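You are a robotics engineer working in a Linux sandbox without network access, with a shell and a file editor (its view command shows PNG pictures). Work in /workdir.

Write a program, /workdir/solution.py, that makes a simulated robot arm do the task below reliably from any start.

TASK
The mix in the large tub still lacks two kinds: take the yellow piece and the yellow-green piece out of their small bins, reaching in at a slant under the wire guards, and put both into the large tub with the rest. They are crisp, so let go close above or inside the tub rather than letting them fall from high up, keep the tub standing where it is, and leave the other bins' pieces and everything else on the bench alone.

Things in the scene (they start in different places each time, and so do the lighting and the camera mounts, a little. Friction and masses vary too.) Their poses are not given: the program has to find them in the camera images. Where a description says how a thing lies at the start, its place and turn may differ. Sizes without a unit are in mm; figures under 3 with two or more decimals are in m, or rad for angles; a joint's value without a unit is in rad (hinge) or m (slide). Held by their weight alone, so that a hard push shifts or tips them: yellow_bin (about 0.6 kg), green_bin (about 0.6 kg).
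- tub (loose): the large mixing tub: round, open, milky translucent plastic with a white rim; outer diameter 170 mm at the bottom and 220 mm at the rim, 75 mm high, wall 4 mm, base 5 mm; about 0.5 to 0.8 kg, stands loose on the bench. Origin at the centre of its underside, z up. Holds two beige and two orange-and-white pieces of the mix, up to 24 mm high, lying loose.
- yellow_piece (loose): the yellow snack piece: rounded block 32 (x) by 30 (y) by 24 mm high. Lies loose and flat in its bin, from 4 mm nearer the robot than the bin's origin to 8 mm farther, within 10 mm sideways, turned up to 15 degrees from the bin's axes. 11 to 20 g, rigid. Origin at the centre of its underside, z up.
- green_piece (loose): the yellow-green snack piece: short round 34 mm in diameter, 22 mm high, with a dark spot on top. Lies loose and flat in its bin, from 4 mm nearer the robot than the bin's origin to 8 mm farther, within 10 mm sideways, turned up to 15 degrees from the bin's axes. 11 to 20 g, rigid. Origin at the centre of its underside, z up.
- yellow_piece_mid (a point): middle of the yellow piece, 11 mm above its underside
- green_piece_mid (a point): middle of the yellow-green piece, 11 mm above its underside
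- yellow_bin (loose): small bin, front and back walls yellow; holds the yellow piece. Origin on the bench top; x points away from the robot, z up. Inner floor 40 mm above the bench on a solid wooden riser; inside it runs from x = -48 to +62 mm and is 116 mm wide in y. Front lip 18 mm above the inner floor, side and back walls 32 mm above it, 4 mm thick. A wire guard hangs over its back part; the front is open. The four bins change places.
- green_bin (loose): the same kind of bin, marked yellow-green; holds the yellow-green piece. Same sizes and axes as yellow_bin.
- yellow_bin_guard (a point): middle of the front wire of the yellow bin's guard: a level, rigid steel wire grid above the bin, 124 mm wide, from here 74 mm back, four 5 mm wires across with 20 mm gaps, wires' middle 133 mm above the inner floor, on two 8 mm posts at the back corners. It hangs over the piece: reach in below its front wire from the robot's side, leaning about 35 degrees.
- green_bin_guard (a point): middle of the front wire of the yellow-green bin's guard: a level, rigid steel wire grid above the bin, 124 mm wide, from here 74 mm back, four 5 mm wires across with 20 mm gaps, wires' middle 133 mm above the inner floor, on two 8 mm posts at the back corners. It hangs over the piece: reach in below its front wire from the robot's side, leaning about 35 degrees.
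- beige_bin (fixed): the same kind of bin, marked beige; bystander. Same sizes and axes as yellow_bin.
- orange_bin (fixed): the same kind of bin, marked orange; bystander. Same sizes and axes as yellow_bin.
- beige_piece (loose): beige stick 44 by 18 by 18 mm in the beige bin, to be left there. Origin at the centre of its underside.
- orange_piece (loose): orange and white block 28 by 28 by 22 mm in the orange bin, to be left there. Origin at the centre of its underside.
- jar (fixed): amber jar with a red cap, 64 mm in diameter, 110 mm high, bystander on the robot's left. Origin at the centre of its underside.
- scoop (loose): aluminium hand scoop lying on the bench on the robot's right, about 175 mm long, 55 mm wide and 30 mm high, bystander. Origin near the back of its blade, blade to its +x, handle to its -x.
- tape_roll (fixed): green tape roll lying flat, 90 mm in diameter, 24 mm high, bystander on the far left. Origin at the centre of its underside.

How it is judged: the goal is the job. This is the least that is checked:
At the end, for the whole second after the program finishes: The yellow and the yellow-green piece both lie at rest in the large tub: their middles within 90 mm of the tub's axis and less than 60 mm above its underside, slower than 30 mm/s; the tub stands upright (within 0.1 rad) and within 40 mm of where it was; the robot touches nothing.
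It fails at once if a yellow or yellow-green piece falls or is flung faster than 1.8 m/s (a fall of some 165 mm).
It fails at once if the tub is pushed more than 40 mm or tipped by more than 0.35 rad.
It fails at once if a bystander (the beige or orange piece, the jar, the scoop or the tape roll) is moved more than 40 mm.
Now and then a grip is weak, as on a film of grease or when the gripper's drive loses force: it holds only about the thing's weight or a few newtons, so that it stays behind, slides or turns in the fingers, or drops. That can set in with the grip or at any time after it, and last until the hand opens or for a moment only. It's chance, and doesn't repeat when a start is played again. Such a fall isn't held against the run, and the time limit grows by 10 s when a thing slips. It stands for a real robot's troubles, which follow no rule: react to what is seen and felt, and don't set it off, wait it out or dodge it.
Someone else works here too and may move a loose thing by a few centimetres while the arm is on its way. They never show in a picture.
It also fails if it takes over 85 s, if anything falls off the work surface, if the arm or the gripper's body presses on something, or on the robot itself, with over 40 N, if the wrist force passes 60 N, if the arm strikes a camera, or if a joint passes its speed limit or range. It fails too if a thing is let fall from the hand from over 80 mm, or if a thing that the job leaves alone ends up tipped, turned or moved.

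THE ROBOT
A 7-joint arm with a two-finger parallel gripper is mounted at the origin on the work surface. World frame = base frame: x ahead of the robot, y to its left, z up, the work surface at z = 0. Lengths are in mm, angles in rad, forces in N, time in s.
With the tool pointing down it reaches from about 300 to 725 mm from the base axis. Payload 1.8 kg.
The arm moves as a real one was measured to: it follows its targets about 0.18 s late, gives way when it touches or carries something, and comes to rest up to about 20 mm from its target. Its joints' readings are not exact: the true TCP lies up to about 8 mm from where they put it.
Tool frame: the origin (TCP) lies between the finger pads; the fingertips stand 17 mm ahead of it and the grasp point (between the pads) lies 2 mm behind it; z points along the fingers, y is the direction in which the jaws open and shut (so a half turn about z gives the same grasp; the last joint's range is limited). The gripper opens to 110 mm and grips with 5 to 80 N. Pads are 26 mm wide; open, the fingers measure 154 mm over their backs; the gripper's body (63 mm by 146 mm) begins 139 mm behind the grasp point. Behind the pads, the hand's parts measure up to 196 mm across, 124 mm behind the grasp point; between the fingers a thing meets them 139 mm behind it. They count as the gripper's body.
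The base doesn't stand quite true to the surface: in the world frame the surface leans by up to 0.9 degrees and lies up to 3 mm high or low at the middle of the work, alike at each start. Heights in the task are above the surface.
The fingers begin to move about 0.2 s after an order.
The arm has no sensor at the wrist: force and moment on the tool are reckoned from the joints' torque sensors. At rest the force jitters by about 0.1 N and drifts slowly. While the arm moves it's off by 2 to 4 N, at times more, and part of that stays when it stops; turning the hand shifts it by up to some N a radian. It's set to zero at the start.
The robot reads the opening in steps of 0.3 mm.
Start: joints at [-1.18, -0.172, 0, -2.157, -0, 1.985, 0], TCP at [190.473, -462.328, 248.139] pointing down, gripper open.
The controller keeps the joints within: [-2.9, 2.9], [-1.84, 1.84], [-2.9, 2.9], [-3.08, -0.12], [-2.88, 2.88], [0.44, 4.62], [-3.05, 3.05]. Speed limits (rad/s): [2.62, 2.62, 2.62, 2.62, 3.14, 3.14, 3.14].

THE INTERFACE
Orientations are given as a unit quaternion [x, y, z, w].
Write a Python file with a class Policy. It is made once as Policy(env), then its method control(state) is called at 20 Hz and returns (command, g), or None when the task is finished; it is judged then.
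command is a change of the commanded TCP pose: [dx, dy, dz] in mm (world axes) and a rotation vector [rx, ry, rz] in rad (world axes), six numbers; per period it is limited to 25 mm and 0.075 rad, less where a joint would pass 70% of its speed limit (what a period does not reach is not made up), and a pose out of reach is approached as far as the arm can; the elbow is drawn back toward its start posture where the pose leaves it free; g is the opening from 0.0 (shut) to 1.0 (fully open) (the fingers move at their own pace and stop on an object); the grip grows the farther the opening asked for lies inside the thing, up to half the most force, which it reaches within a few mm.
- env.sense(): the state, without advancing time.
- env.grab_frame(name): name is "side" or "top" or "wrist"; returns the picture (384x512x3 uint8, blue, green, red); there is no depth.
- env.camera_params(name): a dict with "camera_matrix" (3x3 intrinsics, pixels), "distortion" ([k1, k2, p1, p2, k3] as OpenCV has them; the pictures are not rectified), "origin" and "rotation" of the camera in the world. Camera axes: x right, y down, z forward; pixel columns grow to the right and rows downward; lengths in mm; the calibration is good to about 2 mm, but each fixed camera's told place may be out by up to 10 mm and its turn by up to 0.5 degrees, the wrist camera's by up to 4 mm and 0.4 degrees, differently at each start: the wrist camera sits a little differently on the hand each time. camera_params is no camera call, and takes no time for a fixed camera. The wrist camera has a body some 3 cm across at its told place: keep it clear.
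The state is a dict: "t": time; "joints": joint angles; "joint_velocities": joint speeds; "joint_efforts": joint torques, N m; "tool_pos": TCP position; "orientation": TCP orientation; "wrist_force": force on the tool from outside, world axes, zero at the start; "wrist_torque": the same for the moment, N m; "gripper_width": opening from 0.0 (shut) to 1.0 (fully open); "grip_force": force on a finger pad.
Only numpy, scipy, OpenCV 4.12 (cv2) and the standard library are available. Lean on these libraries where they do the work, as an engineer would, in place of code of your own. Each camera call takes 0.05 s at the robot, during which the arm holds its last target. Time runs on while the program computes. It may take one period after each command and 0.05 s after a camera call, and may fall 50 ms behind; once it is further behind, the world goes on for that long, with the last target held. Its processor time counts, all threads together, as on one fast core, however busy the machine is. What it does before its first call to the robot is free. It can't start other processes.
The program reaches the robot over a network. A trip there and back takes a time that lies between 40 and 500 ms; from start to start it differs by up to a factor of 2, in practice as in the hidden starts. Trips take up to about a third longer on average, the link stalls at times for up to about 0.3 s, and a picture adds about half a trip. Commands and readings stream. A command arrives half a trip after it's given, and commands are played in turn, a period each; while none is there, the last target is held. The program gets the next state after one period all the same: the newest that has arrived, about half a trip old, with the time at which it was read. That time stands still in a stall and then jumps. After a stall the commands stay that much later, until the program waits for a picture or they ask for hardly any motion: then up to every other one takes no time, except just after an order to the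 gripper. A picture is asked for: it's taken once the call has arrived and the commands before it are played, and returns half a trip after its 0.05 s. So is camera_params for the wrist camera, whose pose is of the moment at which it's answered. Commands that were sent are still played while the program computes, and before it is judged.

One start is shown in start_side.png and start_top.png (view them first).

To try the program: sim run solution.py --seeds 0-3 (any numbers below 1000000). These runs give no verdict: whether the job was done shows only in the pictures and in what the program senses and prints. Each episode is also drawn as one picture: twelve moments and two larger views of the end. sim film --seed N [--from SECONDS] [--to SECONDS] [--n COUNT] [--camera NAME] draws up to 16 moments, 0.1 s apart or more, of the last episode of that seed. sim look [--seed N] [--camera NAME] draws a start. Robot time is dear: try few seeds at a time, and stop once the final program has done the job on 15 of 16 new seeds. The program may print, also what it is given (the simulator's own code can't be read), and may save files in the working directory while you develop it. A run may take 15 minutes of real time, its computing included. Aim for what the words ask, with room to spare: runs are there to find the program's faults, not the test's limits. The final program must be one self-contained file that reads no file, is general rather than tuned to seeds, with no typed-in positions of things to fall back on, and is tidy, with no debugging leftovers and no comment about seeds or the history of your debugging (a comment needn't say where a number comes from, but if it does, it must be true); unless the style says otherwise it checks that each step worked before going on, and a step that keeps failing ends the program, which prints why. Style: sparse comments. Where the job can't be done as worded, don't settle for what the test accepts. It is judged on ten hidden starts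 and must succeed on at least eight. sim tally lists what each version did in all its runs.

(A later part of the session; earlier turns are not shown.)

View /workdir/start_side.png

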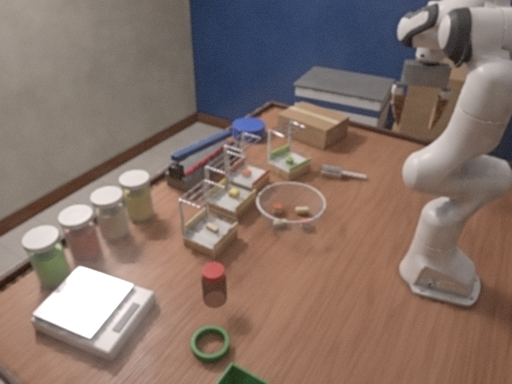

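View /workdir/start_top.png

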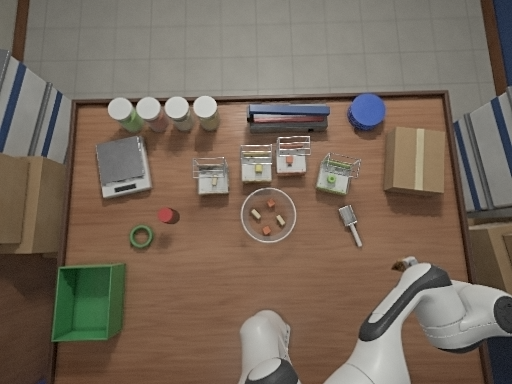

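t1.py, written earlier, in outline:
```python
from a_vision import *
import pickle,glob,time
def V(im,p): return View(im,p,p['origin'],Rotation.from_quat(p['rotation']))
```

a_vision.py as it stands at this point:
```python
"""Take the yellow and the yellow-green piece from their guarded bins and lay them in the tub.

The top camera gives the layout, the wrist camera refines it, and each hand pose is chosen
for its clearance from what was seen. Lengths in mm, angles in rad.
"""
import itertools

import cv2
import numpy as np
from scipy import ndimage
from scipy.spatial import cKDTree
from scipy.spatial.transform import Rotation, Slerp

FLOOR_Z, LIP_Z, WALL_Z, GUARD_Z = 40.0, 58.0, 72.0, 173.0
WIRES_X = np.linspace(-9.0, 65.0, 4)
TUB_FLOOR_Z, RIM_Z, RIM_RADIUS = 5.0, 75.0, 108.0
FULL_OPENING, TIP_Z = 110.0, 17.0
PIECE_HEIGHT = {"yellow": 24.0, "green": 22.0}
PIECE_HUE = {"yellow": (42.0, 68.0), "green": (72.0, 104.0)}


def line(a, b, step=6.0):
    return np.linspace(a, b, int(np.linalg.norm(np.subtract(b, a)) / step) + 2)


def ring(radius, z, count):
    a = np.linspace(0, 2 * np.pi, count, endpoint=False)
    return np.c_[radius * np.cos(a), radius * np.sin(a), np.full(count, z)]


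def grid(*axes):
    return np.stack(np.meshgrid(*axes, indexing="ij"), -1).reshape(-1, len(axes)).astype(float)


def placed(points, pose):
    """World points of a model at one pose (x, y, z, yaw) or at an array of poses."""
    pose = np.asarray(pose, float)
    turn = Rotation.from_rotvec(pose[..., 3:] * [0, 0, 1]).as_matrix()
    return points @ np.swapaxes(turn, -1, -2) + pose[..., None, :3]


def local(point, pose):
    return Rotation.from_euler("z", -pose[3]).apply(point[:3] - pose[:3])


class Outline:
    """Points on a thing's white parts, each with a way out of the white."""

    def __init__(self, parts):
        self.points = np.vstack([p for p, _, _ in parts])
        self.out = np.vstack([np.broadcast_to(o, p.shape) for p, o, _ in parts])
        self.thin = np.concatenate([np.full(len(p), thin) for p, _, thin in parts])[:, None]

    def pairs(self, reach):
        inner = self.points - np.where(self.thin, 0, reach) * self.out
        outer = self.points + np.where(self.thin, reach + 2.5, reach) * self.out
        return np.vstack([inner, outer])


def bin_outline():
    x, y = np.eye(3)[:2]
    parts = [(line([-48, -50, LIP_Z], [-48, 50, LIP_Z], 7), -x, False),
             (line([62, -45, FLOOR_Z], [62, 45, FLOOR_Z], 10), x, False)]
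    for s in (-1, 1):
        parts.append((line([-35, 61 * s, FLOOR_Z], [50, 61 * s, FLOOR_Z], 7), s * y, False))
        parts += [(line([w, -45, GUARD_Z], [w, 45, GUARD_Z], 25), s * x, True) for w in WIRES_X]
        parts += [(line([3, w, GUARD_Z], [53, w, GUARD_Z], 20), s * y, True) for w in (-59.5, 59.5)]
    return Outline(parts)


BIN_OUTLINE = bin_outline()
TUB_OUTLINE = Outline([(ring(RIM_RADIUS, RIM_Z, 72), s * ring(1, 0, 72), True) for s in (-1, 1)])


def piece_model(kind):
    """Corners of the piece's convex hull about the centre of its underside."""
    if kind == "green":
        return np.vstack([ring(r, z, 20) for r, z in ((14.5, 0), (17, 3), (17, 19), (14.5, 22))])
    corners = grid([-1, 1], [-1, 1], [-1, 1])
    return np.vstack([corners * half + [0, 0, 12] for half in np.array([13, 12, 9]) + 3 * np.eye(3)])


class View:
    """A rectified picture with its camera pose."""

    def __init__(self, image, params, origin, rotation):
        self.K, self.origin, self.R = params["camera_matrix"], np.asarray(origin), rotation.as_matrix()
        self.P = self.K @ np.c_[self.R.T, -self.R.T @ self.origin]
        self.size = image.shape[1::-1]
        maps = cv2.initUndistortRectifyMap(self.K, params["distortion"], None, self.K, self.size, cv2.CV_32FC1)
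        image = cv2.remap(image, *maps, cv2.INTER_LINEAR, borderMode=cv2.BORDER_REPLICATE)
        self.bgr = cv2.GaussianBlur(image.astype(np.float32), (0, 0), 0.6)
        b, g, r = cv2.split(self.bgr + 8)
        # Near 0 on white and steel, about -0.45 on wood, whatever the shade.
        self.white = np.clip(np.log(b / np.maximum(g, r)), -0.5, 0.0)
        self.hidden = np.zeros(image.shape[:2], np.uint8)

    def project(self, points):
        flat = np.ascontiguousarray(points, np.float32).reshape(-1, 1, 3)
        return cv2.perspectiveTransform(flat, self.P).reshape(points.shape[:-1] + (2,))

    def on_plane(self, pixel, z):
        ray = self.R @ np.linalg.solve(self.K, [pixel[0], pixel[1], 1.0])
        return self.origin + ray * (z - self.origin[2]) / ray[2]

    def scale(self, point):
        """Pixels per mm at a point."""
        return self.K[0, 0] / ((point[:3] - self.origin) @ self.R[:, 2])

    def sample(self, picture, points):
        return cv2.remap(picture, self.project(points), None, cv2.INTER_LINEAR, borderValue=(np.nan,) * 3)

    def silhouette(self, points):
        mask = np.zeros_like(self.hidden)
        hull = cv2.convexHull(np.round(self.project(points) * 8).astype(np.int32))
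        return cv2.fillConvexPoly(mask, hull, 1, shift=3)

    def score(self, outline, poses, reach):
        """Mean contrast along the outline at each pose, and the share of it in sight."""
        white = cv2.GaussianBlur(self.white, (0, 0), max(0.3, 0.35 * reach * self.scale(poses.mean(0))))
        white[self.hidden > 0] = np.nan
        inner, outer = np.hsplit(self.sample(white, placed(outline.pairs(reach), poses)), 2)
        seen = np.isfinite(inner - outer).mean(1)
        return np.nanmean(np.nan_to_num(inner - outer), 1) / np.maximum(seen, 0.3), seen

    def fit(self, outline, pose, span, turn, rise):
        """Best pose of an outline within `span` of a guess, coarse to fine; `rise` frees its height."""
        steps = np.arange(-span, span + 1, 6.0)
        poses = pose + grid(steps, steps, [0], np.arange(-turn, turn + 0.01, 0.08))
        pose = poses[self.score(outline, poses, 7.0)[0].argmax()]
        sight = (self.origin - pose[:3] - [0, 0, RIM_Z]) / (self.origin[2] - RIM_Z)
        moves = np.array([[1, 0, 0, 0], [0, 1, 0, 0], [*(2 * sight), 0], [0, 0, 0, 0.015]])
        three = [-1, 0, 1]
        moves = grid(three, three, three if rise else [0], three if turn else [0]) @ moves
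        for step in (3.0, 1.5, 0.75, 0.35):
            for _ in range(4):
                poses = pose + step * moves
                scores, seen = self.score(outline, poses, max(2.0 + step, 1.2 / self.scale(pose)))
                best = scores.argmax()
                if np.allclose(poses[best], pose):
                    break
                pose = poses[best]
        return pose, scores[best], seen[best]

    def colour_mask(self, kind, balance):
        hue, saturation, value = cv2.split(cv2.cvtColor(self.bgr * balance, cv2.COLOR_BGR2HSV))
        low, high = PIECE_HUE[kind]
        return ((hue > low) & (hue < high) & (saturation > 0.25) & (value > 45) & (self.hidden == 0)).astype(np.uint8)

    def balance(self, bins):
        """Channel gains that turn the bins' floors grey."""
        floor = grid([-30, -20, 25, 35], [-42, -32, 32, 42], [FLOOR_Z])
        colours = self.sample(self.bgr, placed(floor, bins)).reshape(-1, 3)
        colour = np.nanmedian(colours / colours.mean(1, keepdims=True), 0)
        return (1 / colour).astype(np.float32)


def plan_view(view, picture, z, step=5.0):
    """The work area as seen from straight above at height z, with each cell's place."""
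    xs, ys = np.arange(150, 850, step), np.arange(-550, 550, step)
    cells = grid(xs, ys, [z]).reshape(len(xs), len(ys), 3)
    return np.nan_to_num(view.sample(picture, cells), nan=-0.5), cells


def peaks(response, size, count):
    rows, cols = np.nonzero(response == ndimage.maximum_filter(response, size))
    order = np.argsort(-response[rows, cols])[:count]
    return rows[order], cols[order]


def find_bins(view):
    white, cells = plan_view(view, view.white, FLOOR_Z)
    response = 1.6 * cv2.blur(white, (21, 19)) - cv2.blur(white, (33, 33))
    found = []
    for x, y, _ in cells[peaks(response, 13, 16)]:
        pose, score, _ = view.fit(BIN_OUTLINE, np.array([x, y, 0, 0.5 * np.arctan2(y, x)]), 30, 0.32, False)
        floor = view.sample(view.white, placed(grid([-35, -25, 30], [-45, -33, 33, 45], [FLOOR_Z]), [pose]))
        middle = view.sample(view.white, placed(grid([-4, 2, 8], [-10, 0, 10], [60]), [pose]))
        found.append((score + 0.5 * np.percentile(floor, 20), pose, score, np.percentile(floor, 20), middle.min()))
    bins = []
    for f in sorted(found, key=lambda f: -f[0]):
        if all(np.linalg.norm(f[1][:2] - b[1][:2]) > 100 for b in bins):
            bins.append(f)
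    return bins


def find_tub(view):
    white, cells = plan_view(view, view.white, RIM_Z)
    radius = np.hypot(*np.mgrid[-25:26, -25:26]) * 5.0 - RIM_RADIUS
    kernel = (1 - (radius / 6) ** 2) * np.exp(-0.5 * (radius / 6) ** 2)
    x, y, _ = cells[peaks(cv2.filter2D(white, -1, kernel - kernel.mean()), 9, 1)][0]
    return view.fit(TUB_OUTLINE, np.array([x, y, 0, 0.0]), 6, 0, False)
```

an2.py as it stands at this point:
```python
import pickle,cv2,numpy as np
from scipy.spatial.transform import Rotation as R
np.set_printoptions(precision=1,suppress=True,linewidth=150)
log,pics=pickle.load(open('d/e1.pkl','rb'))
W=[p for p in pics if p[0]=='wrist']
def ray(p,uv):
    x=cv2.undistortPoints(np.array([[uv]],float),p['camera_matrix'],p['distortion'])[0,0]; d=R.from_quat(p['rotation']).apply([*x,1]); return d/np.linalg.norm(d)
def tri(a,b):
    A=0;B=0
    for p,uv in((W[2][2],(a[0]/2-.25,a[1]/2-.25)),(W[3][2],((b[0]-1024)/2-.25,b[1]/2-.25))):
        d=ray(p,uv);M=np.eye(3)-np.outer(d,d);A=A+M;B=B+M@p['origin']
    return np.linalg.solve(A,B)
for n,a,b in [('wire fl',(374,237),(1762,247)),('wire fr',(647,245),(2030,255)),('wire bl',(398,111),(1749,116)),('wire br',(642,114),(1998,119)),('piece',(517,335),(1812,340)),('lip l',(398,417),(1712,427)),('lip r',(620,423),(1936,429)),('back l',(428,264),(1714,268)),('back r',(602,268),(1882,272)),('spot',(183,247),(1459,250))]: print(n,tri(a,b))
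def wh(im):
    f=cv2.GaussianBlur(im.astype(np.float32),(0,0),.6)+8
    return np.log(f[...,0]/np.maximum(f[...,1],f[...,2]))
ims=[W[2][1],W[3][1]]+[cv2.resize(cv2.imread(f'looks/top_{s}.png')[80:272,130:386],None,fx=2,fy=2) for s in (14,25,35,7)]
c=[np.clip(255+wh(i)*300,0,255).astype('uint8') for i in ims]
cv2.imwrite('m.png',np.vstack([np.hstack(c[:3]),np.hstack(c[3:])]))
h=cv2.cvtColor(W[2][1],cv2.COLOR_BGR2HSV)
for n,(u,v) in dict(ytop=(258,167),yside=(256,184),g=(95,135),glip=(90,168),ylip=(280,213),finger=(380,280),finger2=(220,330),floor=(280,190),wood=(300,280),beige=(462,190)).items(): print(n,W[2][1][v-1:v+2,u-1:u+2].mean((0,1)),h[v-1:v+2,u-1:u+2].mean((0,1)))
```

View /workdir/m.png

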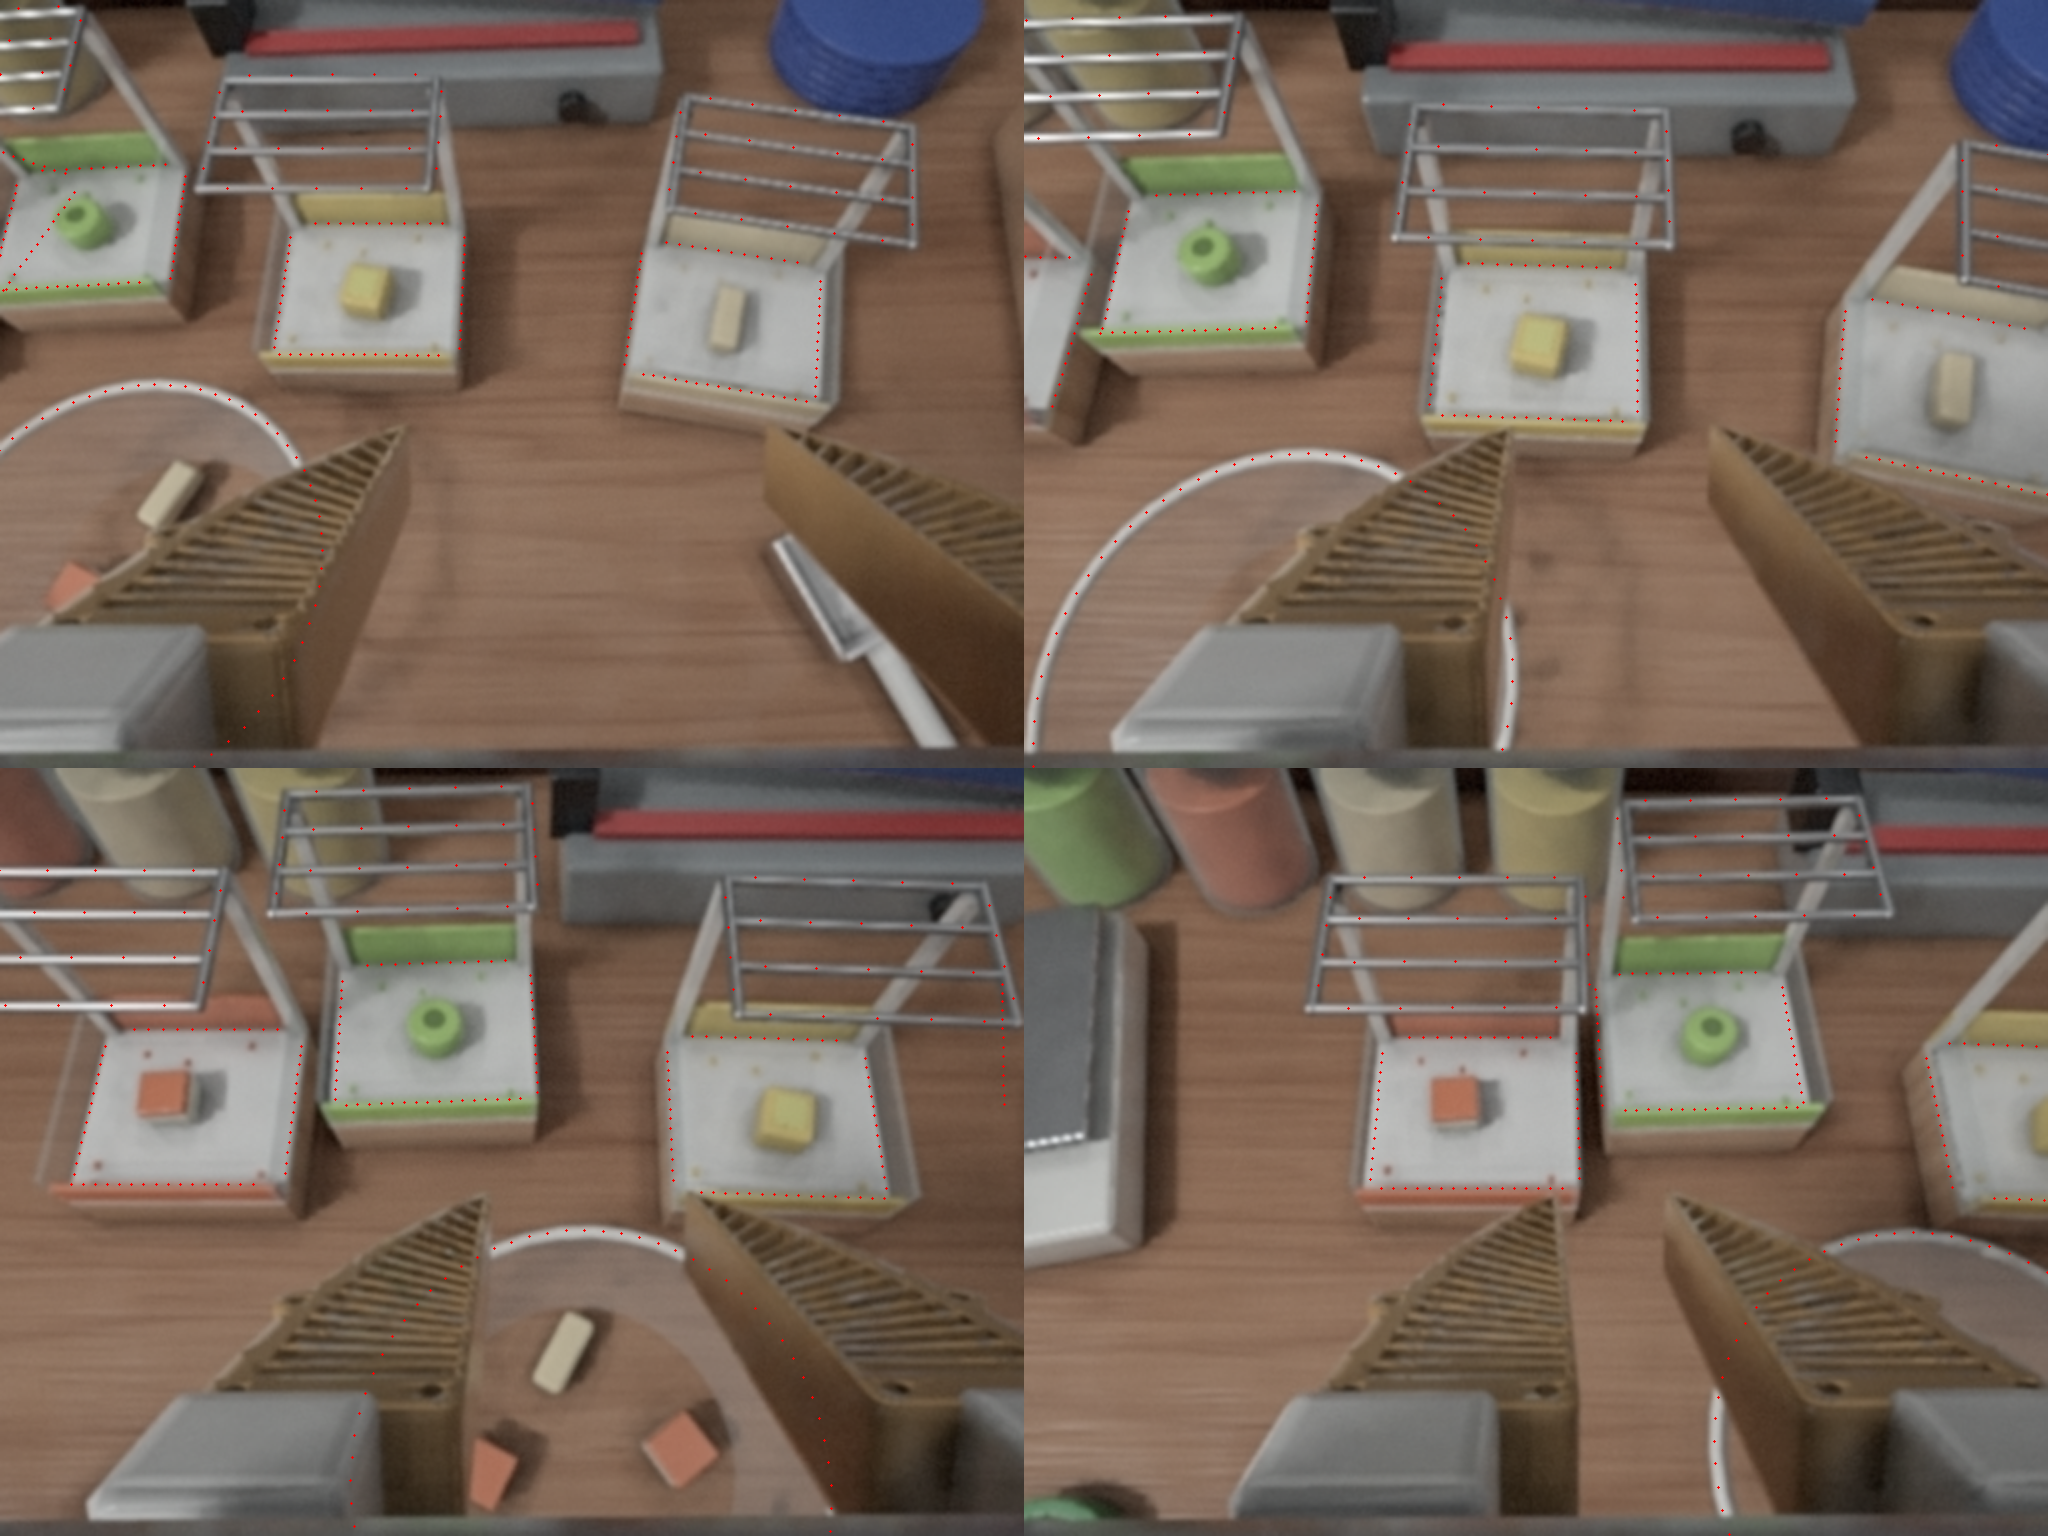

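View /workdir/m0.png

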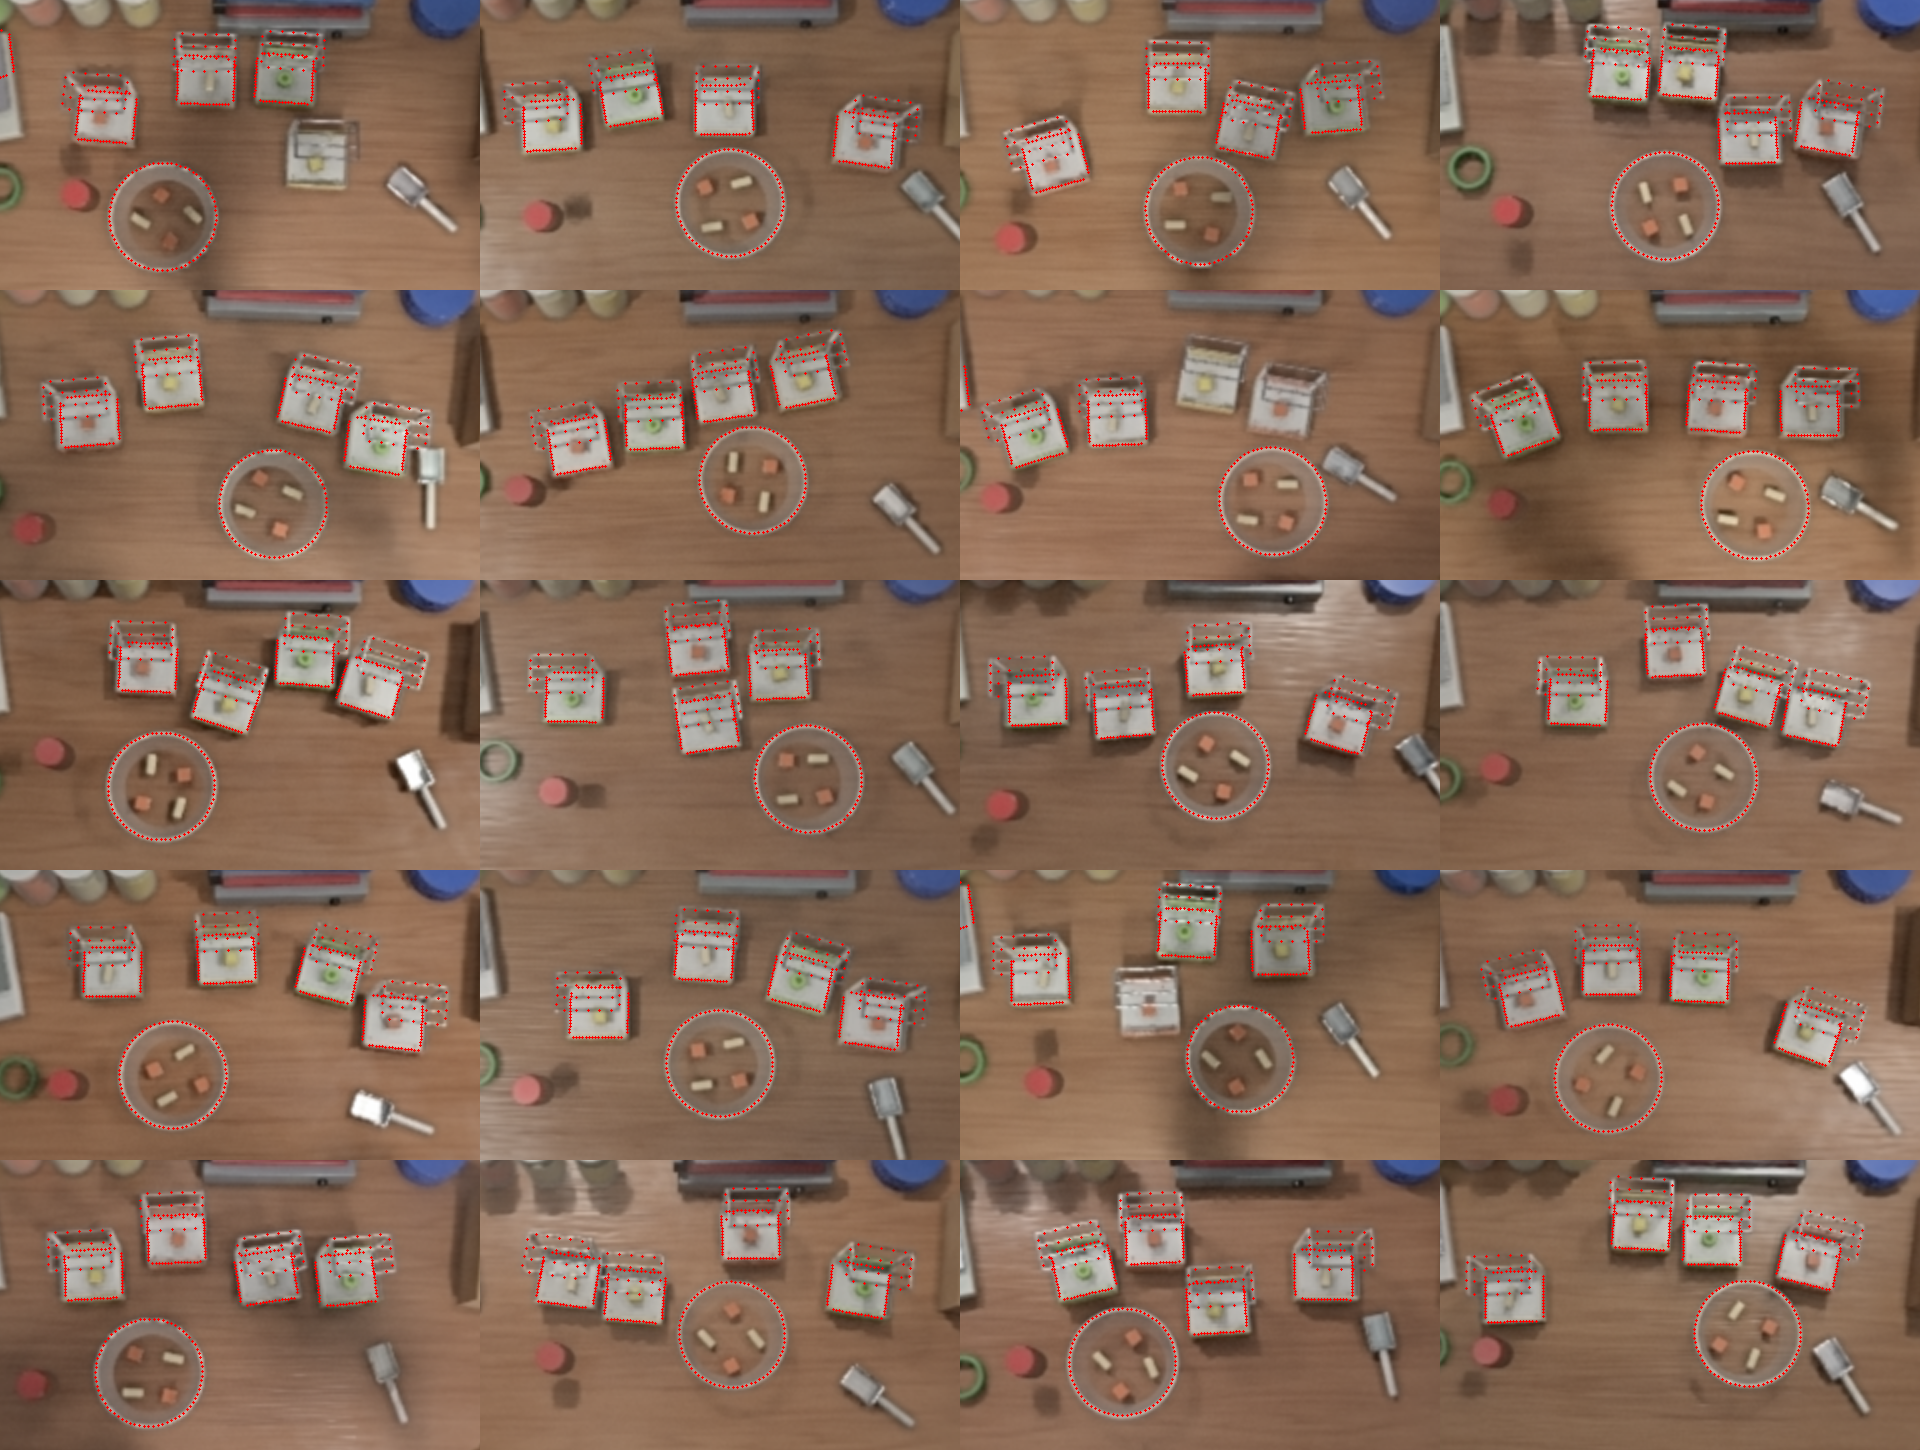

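```bash
cd /workdir; python3 - <<'E'
s=open('a_vision.py').read()
a=s.index('def find_bins'); b=s.index('def find_tub')
s=s[:a]+'''def find_bins(view):
    """The four best bin-shaped things within the arm's reach."""
    white, cells = plan_view(view, view.white, FLOOR_Z)
    response = 1.6 * cv2.blur(white, (21, 19)) - cv2.blur(white, (33, 33))
    response[np.hypot(cells[..., 0], cells[..., 1]) > REACH] = -1
    fits = [view.fit(BIN_OUTLINE, np.array([x, y, 0, 0.5 * np.arctan2(y, x)]), 30, 0.32, False)
            for x, y, _ in cells[peaks(response, 11, 14)]]
    bins = []
    for pose, score, _ in sorted(fits, key=lambda fit: -fit[1]):
        if np.hypot(*pose[:2]) < REACH and all(np.linalg.norm(pose[:2] - b[:2]) > 105 for b in bins):
            bins.append(pose); SC.append(score)
    return np.array(bins[:4])
SC=[]

'''+s[b:]
s=s.replace('FULL_OPENING, TIP_Z','REACH = 790.0\nFULL_OPENING, TIP_Z')
s+='''

def blobs(mask):
    """Each connected patch of a mask, with its area and centre."""
    count, labels, stats, centres = cv2.connectedComponentsWithStats(mask, connectivity=4)
    for i in np.flatnonzero(stats[:, cv2.CC_STAT_AREA] > 8):
        if i:
            yield labels == i, stats[i, cv2.CC_STAT_AREA], centres[i]


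def find_jar(view):
    hue, saturation, _ = cv2.split(cv2.cvtColor(view.bgr, cv2.COLOR_BGR2HSV))
    red = (((hue < 8) | (hue > 335)) & (saturation > 0.3)).astype(np.float32)
    red, cells = plan_view(view, red, JAR_Z)
    response = cv2.blur(red, (9, 9)) - cv2.blur(red, (21, 21))
    return cells[peaks(response, 9, 1)][0], response.max()


def find_mix(view, tub):
    """Points, about the tub's origin, on whatever lies in the tub."""
    cells = grid(np.arange(-80, 81, 3), np.arange(-80, 81, 3), [TUB_FLOOR_Z + 18])
    cells = cells[np.hypot(cells[:, 0], cells[:, 1]) < 78]
    _, green, red = view.sample(view.bgr, placed(cells, [tub]))[0].T
    terms = np.c_[np.ones(len(cells)), cells[:, :2]]
    bare = np.ones(len(cells), bool)
    for _ in range(3):
        excess = np.log(red) - terms @ np.linalg.lstsq(terms[bare], np.log(red[bare]), rcond=None)[0]
        bare = np.abs(excess) < 0.12
    return cells[excess > 0.12]
'''
s=s.replace('REACH = 790.0','JAR_Z, JAR_RADIUS, REACH = 110.0, 32.0, 790.0')
open('a_vision.py','w').write(s)
E
cat > t2.py <<'E'
from t1 import *
import a_vision
p=pics[0][2]; out=[]
for s in range(4,44):
    v=V(cv2.imread(f'looks/top_{s}.png'),p); SC.clear()
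    b=find_bins(v); tub=find_tub(v)[0]; jar,js=find_jar(v); mix=find_mix(v,tub); bal=v.balance(b)
    hsv=cv2.cvtColor(v.bgr*bal,cv2.COLOR_BGR2HSV); r=[]
    im=draw(v,[],2)
    for kind,c in (('yellow',(0,255,255)),('green',(0,255,0))):
        m=v.colour_mask(kind,bal); im[cv2.resize(m,None,fx=2,fy=2,interpolation=0)>0]=c
        for bl,a,ce in blobs(m):
            w=v.on_plane(ce,60)
            if min(np.linalg.norm(w[:2]-b[:,:2],axis=1))<25: r.append((kind[0],int(a),hsv[bl].mean(0)[:2].round(2).tolist()))
    print(s,np.array(SC[:6]),round(js,2),len(mix),bal,[(k,a,round(h[0]),round(h[1],2)) for k,a,h in r])
    for u in v.project(np.vstack([placed(mix,tub),jar+ring(32,0,20)]+[placed(BIN_OUTLINE.points[:28],x) for x in b])): cv2.circle(im,tuple(int(a) for a in (u+.5)*2-.5),0,(255,0,0),-1)
    out.append(im[230:520,300:780])
for k in (0,1): cv2.imwrite(f'm{k}.png',np.vstack([np.hstack(out[20*k+j*4:20*k+j*4+4]) for j in range(5)]))
E
OMP_NUM_THREADS=1 python3 t2.py
```

View /workdir/m0.png

```text
4 [0.13 0.12 0.1  0.1  0.06 0.05] 0.73 308 [1.03 0.99 0.98] [('y', 15, 53, 0.27), ('g', 26, 89, 0.32)]
5 [0.12 0.11 0.11 0.1  0.05 0.03] 0.73 330 [1.02 0.99 0.99] [('y', 27, 52, 0.28), ('g', 24, 88, 0.32)]
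6 [0.12 0.11 0.11 0.09 0.05 0.05] 0.68 316 [1.04 0.99 0.97] [('y', 12, 53, 0.27), ('g', 12, 87, 0.31)]
7 [0.12 0.12 0.11 0.1  0.05 0.03] 0.74 339 [1.02 1.   0.98] [('y', 33, 50, 0.29), ('g', 20, 87, 0.3)]
8 [0.12 0.11 0.11 0.11 0.03 0.03] 0.73 325 [1.03 0.99 0.98] [('y', 26, 52, 0.28), ('g', 16, 89, 0.28)]
9 [0.13 0.13 0.12 0.11 0.05 0.03] 0.66 314 [1.04 0.99 0.97] [('y', 35, 52, 0.29), ('g', 18, 87, 0.31)]
10 [0.11 0.11 0.11 0.1  0.05 0.03] 0.67 282 [1.03 0.99 0.98] [('y', 30, 52, 0.29), ('g', 21, 87, 0.31)]
11 [0.15 0.14 0.13 0.12 0.08 0.05] 0.68 272 [1.04 0.99 0.98] [('y', 16, 51, 0.28), ('g', 29, 87, 0.34)]
12 [0.15 0.13 0.13 0.13 0.07 0.04] 0.7 355 [1.03 0.99 0.98] [('y', 23, 52, 0.29), ('g', 25, 87, 0.31)]
13 [0.13 0.11 0.11 0.11 0.05 0.03] 0.7 368 [1.03 0.99 0.99] [('y', 20, 51, 0.28), ('g', 11, 87, 0.3)]
14 [0.13 0.12 0.12 0.1  0.07 0.04] 0.73 361 [1.02 0.99 0.99] [('y', 18, 50, 0.27), ('g', 18, 88, 0.29)]
15 [0.14 0.12 0.12 0.1  0.04 0.03] 0.68 303 [1.03 0.99 0.98] [('y', 17, 51, 0.27), ('g', 17, 85, 0.3)]
16 [0.14 0.14 0.13 0.12 0.08 0.06] 0.73 311 [1.03 0.99 0.99] [('y', 31, 52, 0.28), ('g', 22, 88, 0.32)]
17 [0.1  0.09 0.08 0.08 0.04 0.03] 0.71 336 [1.02 0.99 0.98] [('y', 15, 52, 0.27), ('g', 24, 87, 0.32)]
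18 [0.13 0.12 0.12 0.12 0.06 0.04] 0.7 370 [1.03 0.99 0.98] [('y', 35, 51, 0.28), ('g', 23, 88, 0.32)]
19 [0.13 0.12 0.11 0.11 0.05 0.04] 0.66 234 [1.03 0.99 0.98] [('y', 13, 51, 0.27), ('g', 19, 87, 0.31)]
20 [0.13 0.12 0.11 0.11 0.03 0.03] 0.74 353 [1.02 1.   0.98] [('y', 29, 52, 0.3), ('g', 13, 86, 0.3)]
21 [0.13 0.12 0.1  0.07 0.05 0.03] 0.67 276 [1.03 0.99 0.98] [('g', 29, 88, 0.32)]
22 [0.15 0.12 0.11 0.1  0.05 0.03] 0.73 336 [1.02 1.   0.98] [('y', 24, 52, 0.28), ('g', 24, 87, 0.29)]
23 [0.13 0.13 0.12 0.11 0.05 0.03] 0.72 296 [1.03 0.99 0.98] [('y', 26, 51, 0.28), ('g', 9, 88, 0.3)]
24 [0.15 0.13 0.13 0.12 0.06 0.04] 0.68 338 [1.03 1.   0.98] [('y', 25, 51, 0.28), ('g', 11, 83, 0.31)]
25 [0.11 0.11 0.11 0.11 0.04 0.03] 0.71 318 [1.02 1.   0.98] [('y', 20, 52, 0.28), ('g', 9, 87, 0.29)]
26 [0.12 0.11 0.11 0.1  0.04 0.03] 0.71 304 [1.03 0.99 0.98] [('y', 15, 53, 0.27), ('g', 17, 88, 0.31)]
27 [0.15 0.13 0.13 0.11 0.04 0.03] 0.73 277 [1.02 0.99 0.98] [('y', 12, 51, 0.27), ('g', 20, 87, 0.3)]
28 [0.15 0.14 0.14 0.13 0.09 0.06] 0.71 309 [1.03 0.99 0.99] [('y', 17, 50, 0.27), ('g', 17, 87, 0.29)]
29 [0.13 0.12 0.11 0.11 0.04 0.04] 0.7 313 [1.03 0.99 0.98] [('y', 27, 52, 0.27), ('g', 10, 88, 0.29)]
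30 [0.14 0.14 0.12 0.12 0.06 0.05] 0.71 298 [1.03 0.99 0.97] [('y', 35, 51, 0.28), ('g', 21, 86, 0.33)]
31 [0.13 0.12 0.12 0.11 0.05 0.04] 0.74 330 [1.03 0.99 0.98] [('y', 32, 52, 0.29), ('g', 22, 88, 0.32)]
32 [0.13 0.12 0.11 0.1  0.05 0.04] 0.62 318 [1.03 0.99 0.98] [('y', 28, 52, 0.28), ('g', 26, 87, 0.3)]
33 [0.13 0.12 0.1  0.1  0.06 0.04] 0.73 290 [1.03 0.99 0.98] [('y', 32, 52, 0.29), ('g', 14, 88, 0.3)]
34 [0.13 0.12 0.12 0.11 0.04 0.03] 0.69 251 [1.03 1.   0.97] [('y', 21, 51, 0.27), ('g', 27, 87, 0.3)]
35 [0.11 0.1  0.09 0.09 0.05 0.03] 0.68 353 [1.03 0.99 0.98] [('y', 34, 52, 0.28), ('g', 13, 87, 0.31)]
36 [0.14 0.12 0.12 0.1  0.05 0.04] 0.73 318 [1.02 1.   0.98] [('y', 29, 50, 0.29), ('g', 12, 87, 0.3)]
37 [0.12 0.12 0.11 0.09 0.08 0.05] 0.71 307 [1.03 0.99 0.98] [('y', 41, 51, 0.29), ('g', 25, 88, 0.32)]
38 [0.14 0.13 0.12 0.11 0.05 0.04] 0.64 303 [1.03 0.99 0.98] [('y', 23, 51, 0.26), ('g', 15, 86, 0.29)]
39 [0.14 0.14 0.14 0.13 0.05 0.04] 0.73 279 [1.03 0.99 0.98] [('y', 21, 51, 0.28)]
40 [0.12 0.11 0.11 0.11 0.06 0.05] 0.73 310 [1.04 0.99 0.97] [('y', 17, 52, 0.27), ('g', 21, 87, 0.31)]
41 [0.13 0.12 0.11 0.11 0.06 0.03] 0.74 326 [1.04 1.   0.97] [('y', 14, 47, 0.27), ('g', 24, 86, 0.31)]
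42 [0.13 0.11 0.11 0.09 0.06 0.04] 0.73 347 [1.03 1.   0.98] [('y', 20, 50, 0.27), ('g', 11, 86, 0.28)]
43 [0.12 0.12 0.1  0.09 0.04 0.03] 0.72 297 [1.03 0.99 0.98] [('y', 33, 52, 0.29), ('g', 29, 88, 0.33)]
```

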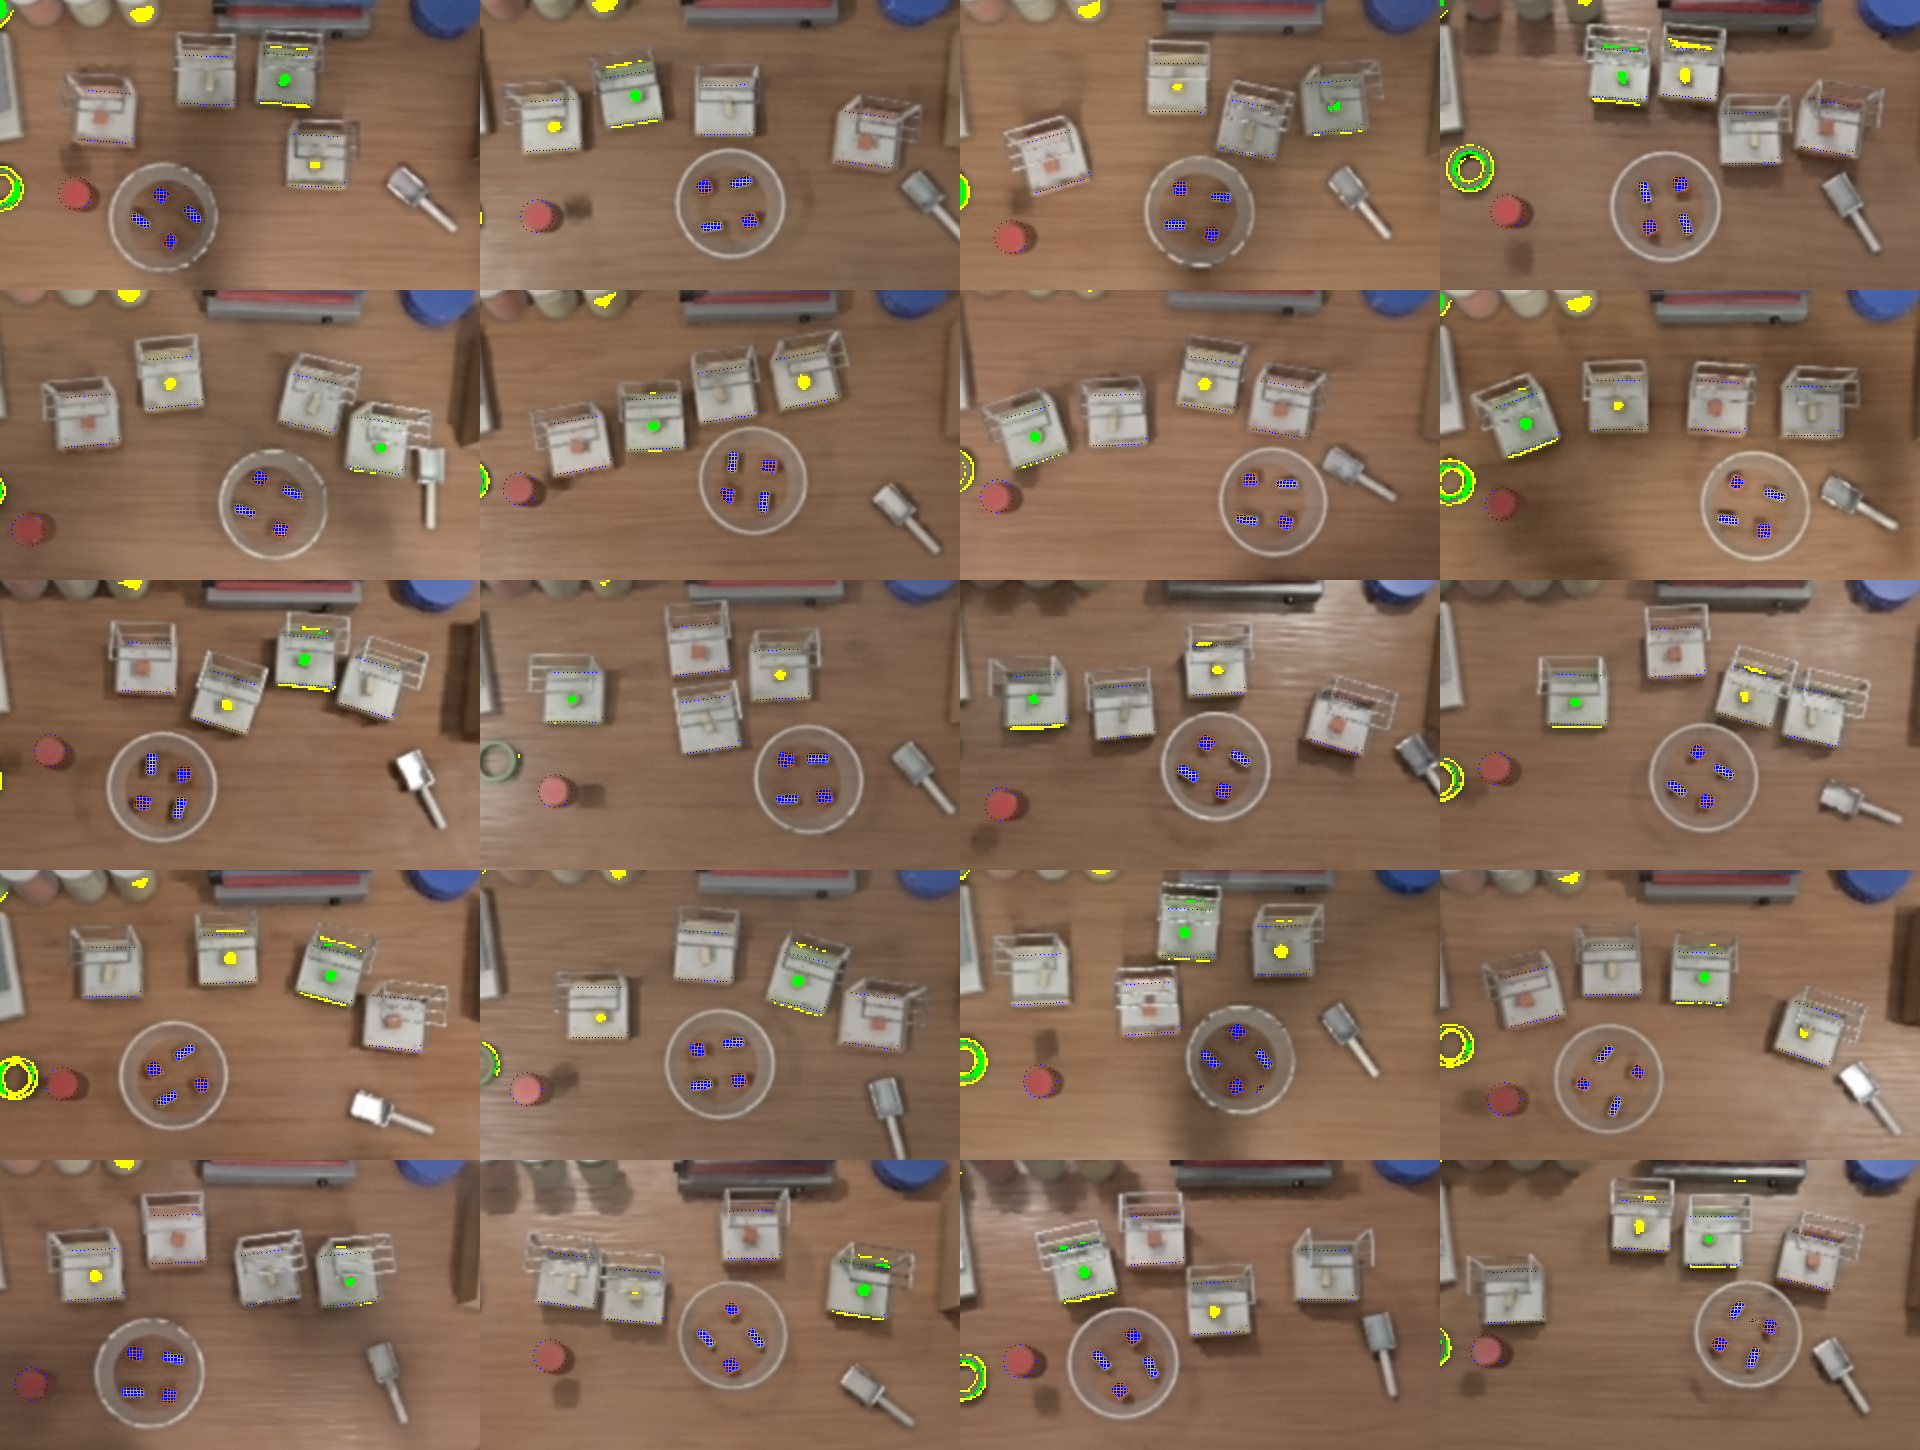

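```bash
cd /workdir; python3 - <<'E'
import numpy as np
q=[-1.18, -0.172, 0, -2.157, -0, 1.985, 0]
a=[0,0,0,.0825,-.0825,0,.088];d=[.333,0,.316,0,.384,0,0];al=np.array([0,-1,1,1,-1,1,1])*np.pi/2
T=np.eye(4)
for i in range(7):
    c,s,ca,sa=np.cos(q[i]),np.sin(q[i]),np.cos(al[i]),np.sin(al[i])
    T=T@np.array([[c,-s,0,a[i]],[s*ca,c*ca,-sa,-d[i]*sa],[s*sa,c*sa,ca,d[i]*ca],[0,0,0,1]])
print(T[:3,3]*1000, T[2,3]*1000-248.139)
E
cat > t3.py <<'E'
from t1 import *
p=pics[0][2]
for s in (11,16,21,28,37,42,14):
    v=V(cv2.imread(f'looks/top_{s}.png'),p)
    white, cells = plan_view(v, v.white, FLOOR_Z)
    response = 1.6 * cv2.blur(white, (21, 19)) - cv2.blur(white, (33, 33))
    response[np.hypot(cells[..., 0], cells[..., 1]) > REACH] = -1
    fits = [v.fit(BIN_OUTLINE, np.array([x, y, 0, 0.5 * np.arctan2(y, x)]), 30, 0.32, False) for x, y, _ in cells[peaks(response, 11, 14)]]
    print(s)
    for pose,sc,_ in sorted(fits,key=lambda f:-f[1])[:7]:
        fl=v.sample(v.white, placed(grid([-38, -26, 30], [-45, -33, 33, 45], [FLOOR_Z]), [pose]))
        print('  ',pose,round(sc,3),fl.mean().round(2),fl.std().round(3))
E
python3 t3.py
```

```text
[ 190.43542224 -462.23749443  579.43588714] 331.2968871396878
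11
   [578.25 301.65   0.     0.34] 0.146 -0.1 0.056
   [616. 105.   0.   0.] 0.142 -0.12 0.076
   [ 611.   -103.4     0.     -0.09] 0.135 -0.11 0.068
   [ 599.15 -301.15    0.     -0.01] 0.125 -0.09 0.052
   [607.15 499.15   0.     0.21] 0.084 -0.08 0.044
   [783.65 -37.1    0.    -0.02] 0.054 -0.38 0.176
   [ 441.15 -385.75    0.     -0.32] 0.054 -0.26 0.183
16
   [ 530.6  -346.65    0.     -0.12] 0.14 -0.06 0.038
   [672.15   1.5    0.     0.04] 0.135 -0.09 0.056
   [ 636.5  -212.75    0.     -0.26] 0.134 -0.09 0.054
   [646.4  245.75   0.    -0.01] 0.117 -0.08 0.049
   [593.65 497.65   0.     0.21] 0.081 -0.08 0.048
   [ 377.5  -316.25    0.     -0.14] 0.059 -0.23 0.191
   [779.   -34.75   0.    -0.01] 0.04 -0.31 0.115
21
   [701.75 -93.75   0.     0.01] 0.135 -0.1 0.049
   [ 580.65 -318.15    0.     -0.19] 0.116 -0.09 0.044
   [571.4  154.9    0.    -0.09] 0.099 -0.09 0.042
   [607.15 297.5    0.    -0.15] 0.073 -0.07 0.03
   [602.4  555.35   0.     0.2 ] 0.058 -0.09 0.046
   [ 397.25 -344.5     0.     -0.48] 0.054 -0.25 0.182
   [ 782.5  -121.75    0.     -0.01] 0.051 -0.14 0.065
28
   [692.65 -13.     0.    -0.14] 0.145 -0.07 0.044
   [ 621.4  -179.1     0.     -0.03] 0.141 -0.07 0.039
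   [ 526.75 -354.65    0.     -0.14] 0.137 -0.07 0.046
   [519.5  128.75   0.    -0.05] 0.134 -0.08 0.042
   [609.75 500.25   0.     0.18] 0.085 -0.07 0.045
   [ 379.65 -279.95    0.     -0.45] 0.059 -0.24 0.189
   [ 771.15 -206.55    0.     -0.04] 0.042 -0.31 0.061
37
   [509.85 305.35   0.     0.2 ] 0.125 -0.07 0.034
   [663.75  29.65   0.    -0.01] 0.121 -0.1 0.067
   [ 636.4  -155.8     0.      0.06] 0.111 -0.1 0.056
   [ 543.25 -353.25    0.     -0.12] 0.093 -0.06 0.029
   [601.95 509.85   0.     0.19] 0.08 -0.07 0.045
   [ 379.4  -233.25    0.      0.17] 0.047 -0.33 0.202
   [453.   -4.5   0.   -0.2] 0.036 -0.39 0.098
42
   [682.9  295.1    0.     0.16] 0.126 -0.1 0.055
   [588.25 126.25   0.    -0.01] 0.111 -0.07 0.03
   [ 609.1  -111.75    0.     -0.06] 0.111 -0.08 0.042
   [ 615.9  -261.25    0.     -0.01] 0.094 -0.06 0.027
   [649.55 541.9    0.     0.16] 0.069 -0.1 0.06
   [ 611.35 -188.      0.      0.12] 0.058 -0.07 0.039
   [ 410.5  -365.8     0.     -0.72] 0.057 -0.25 0.179
14
   [ 552.5  -316.65    0.     -0.31] 0.132 -0.08 0.052
   [669.5  -59.1    0.     0.05] 0.12 -0.09 0.053
   [581.   135.     0.     0.07] 0.118 -0.06 0.032
   [607.6  319.1    0.     0.04] 0.104 -0.07 0.038
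   [650.   530.85   0.     0.18] 0.069 -0.07 0.049
   [ 488.   -504.      0.     -0.79] 0.065 -0.24 0.182
   [ 449.6  -540.25    0.     -0.96] 0.048 -0.21 0.195
```

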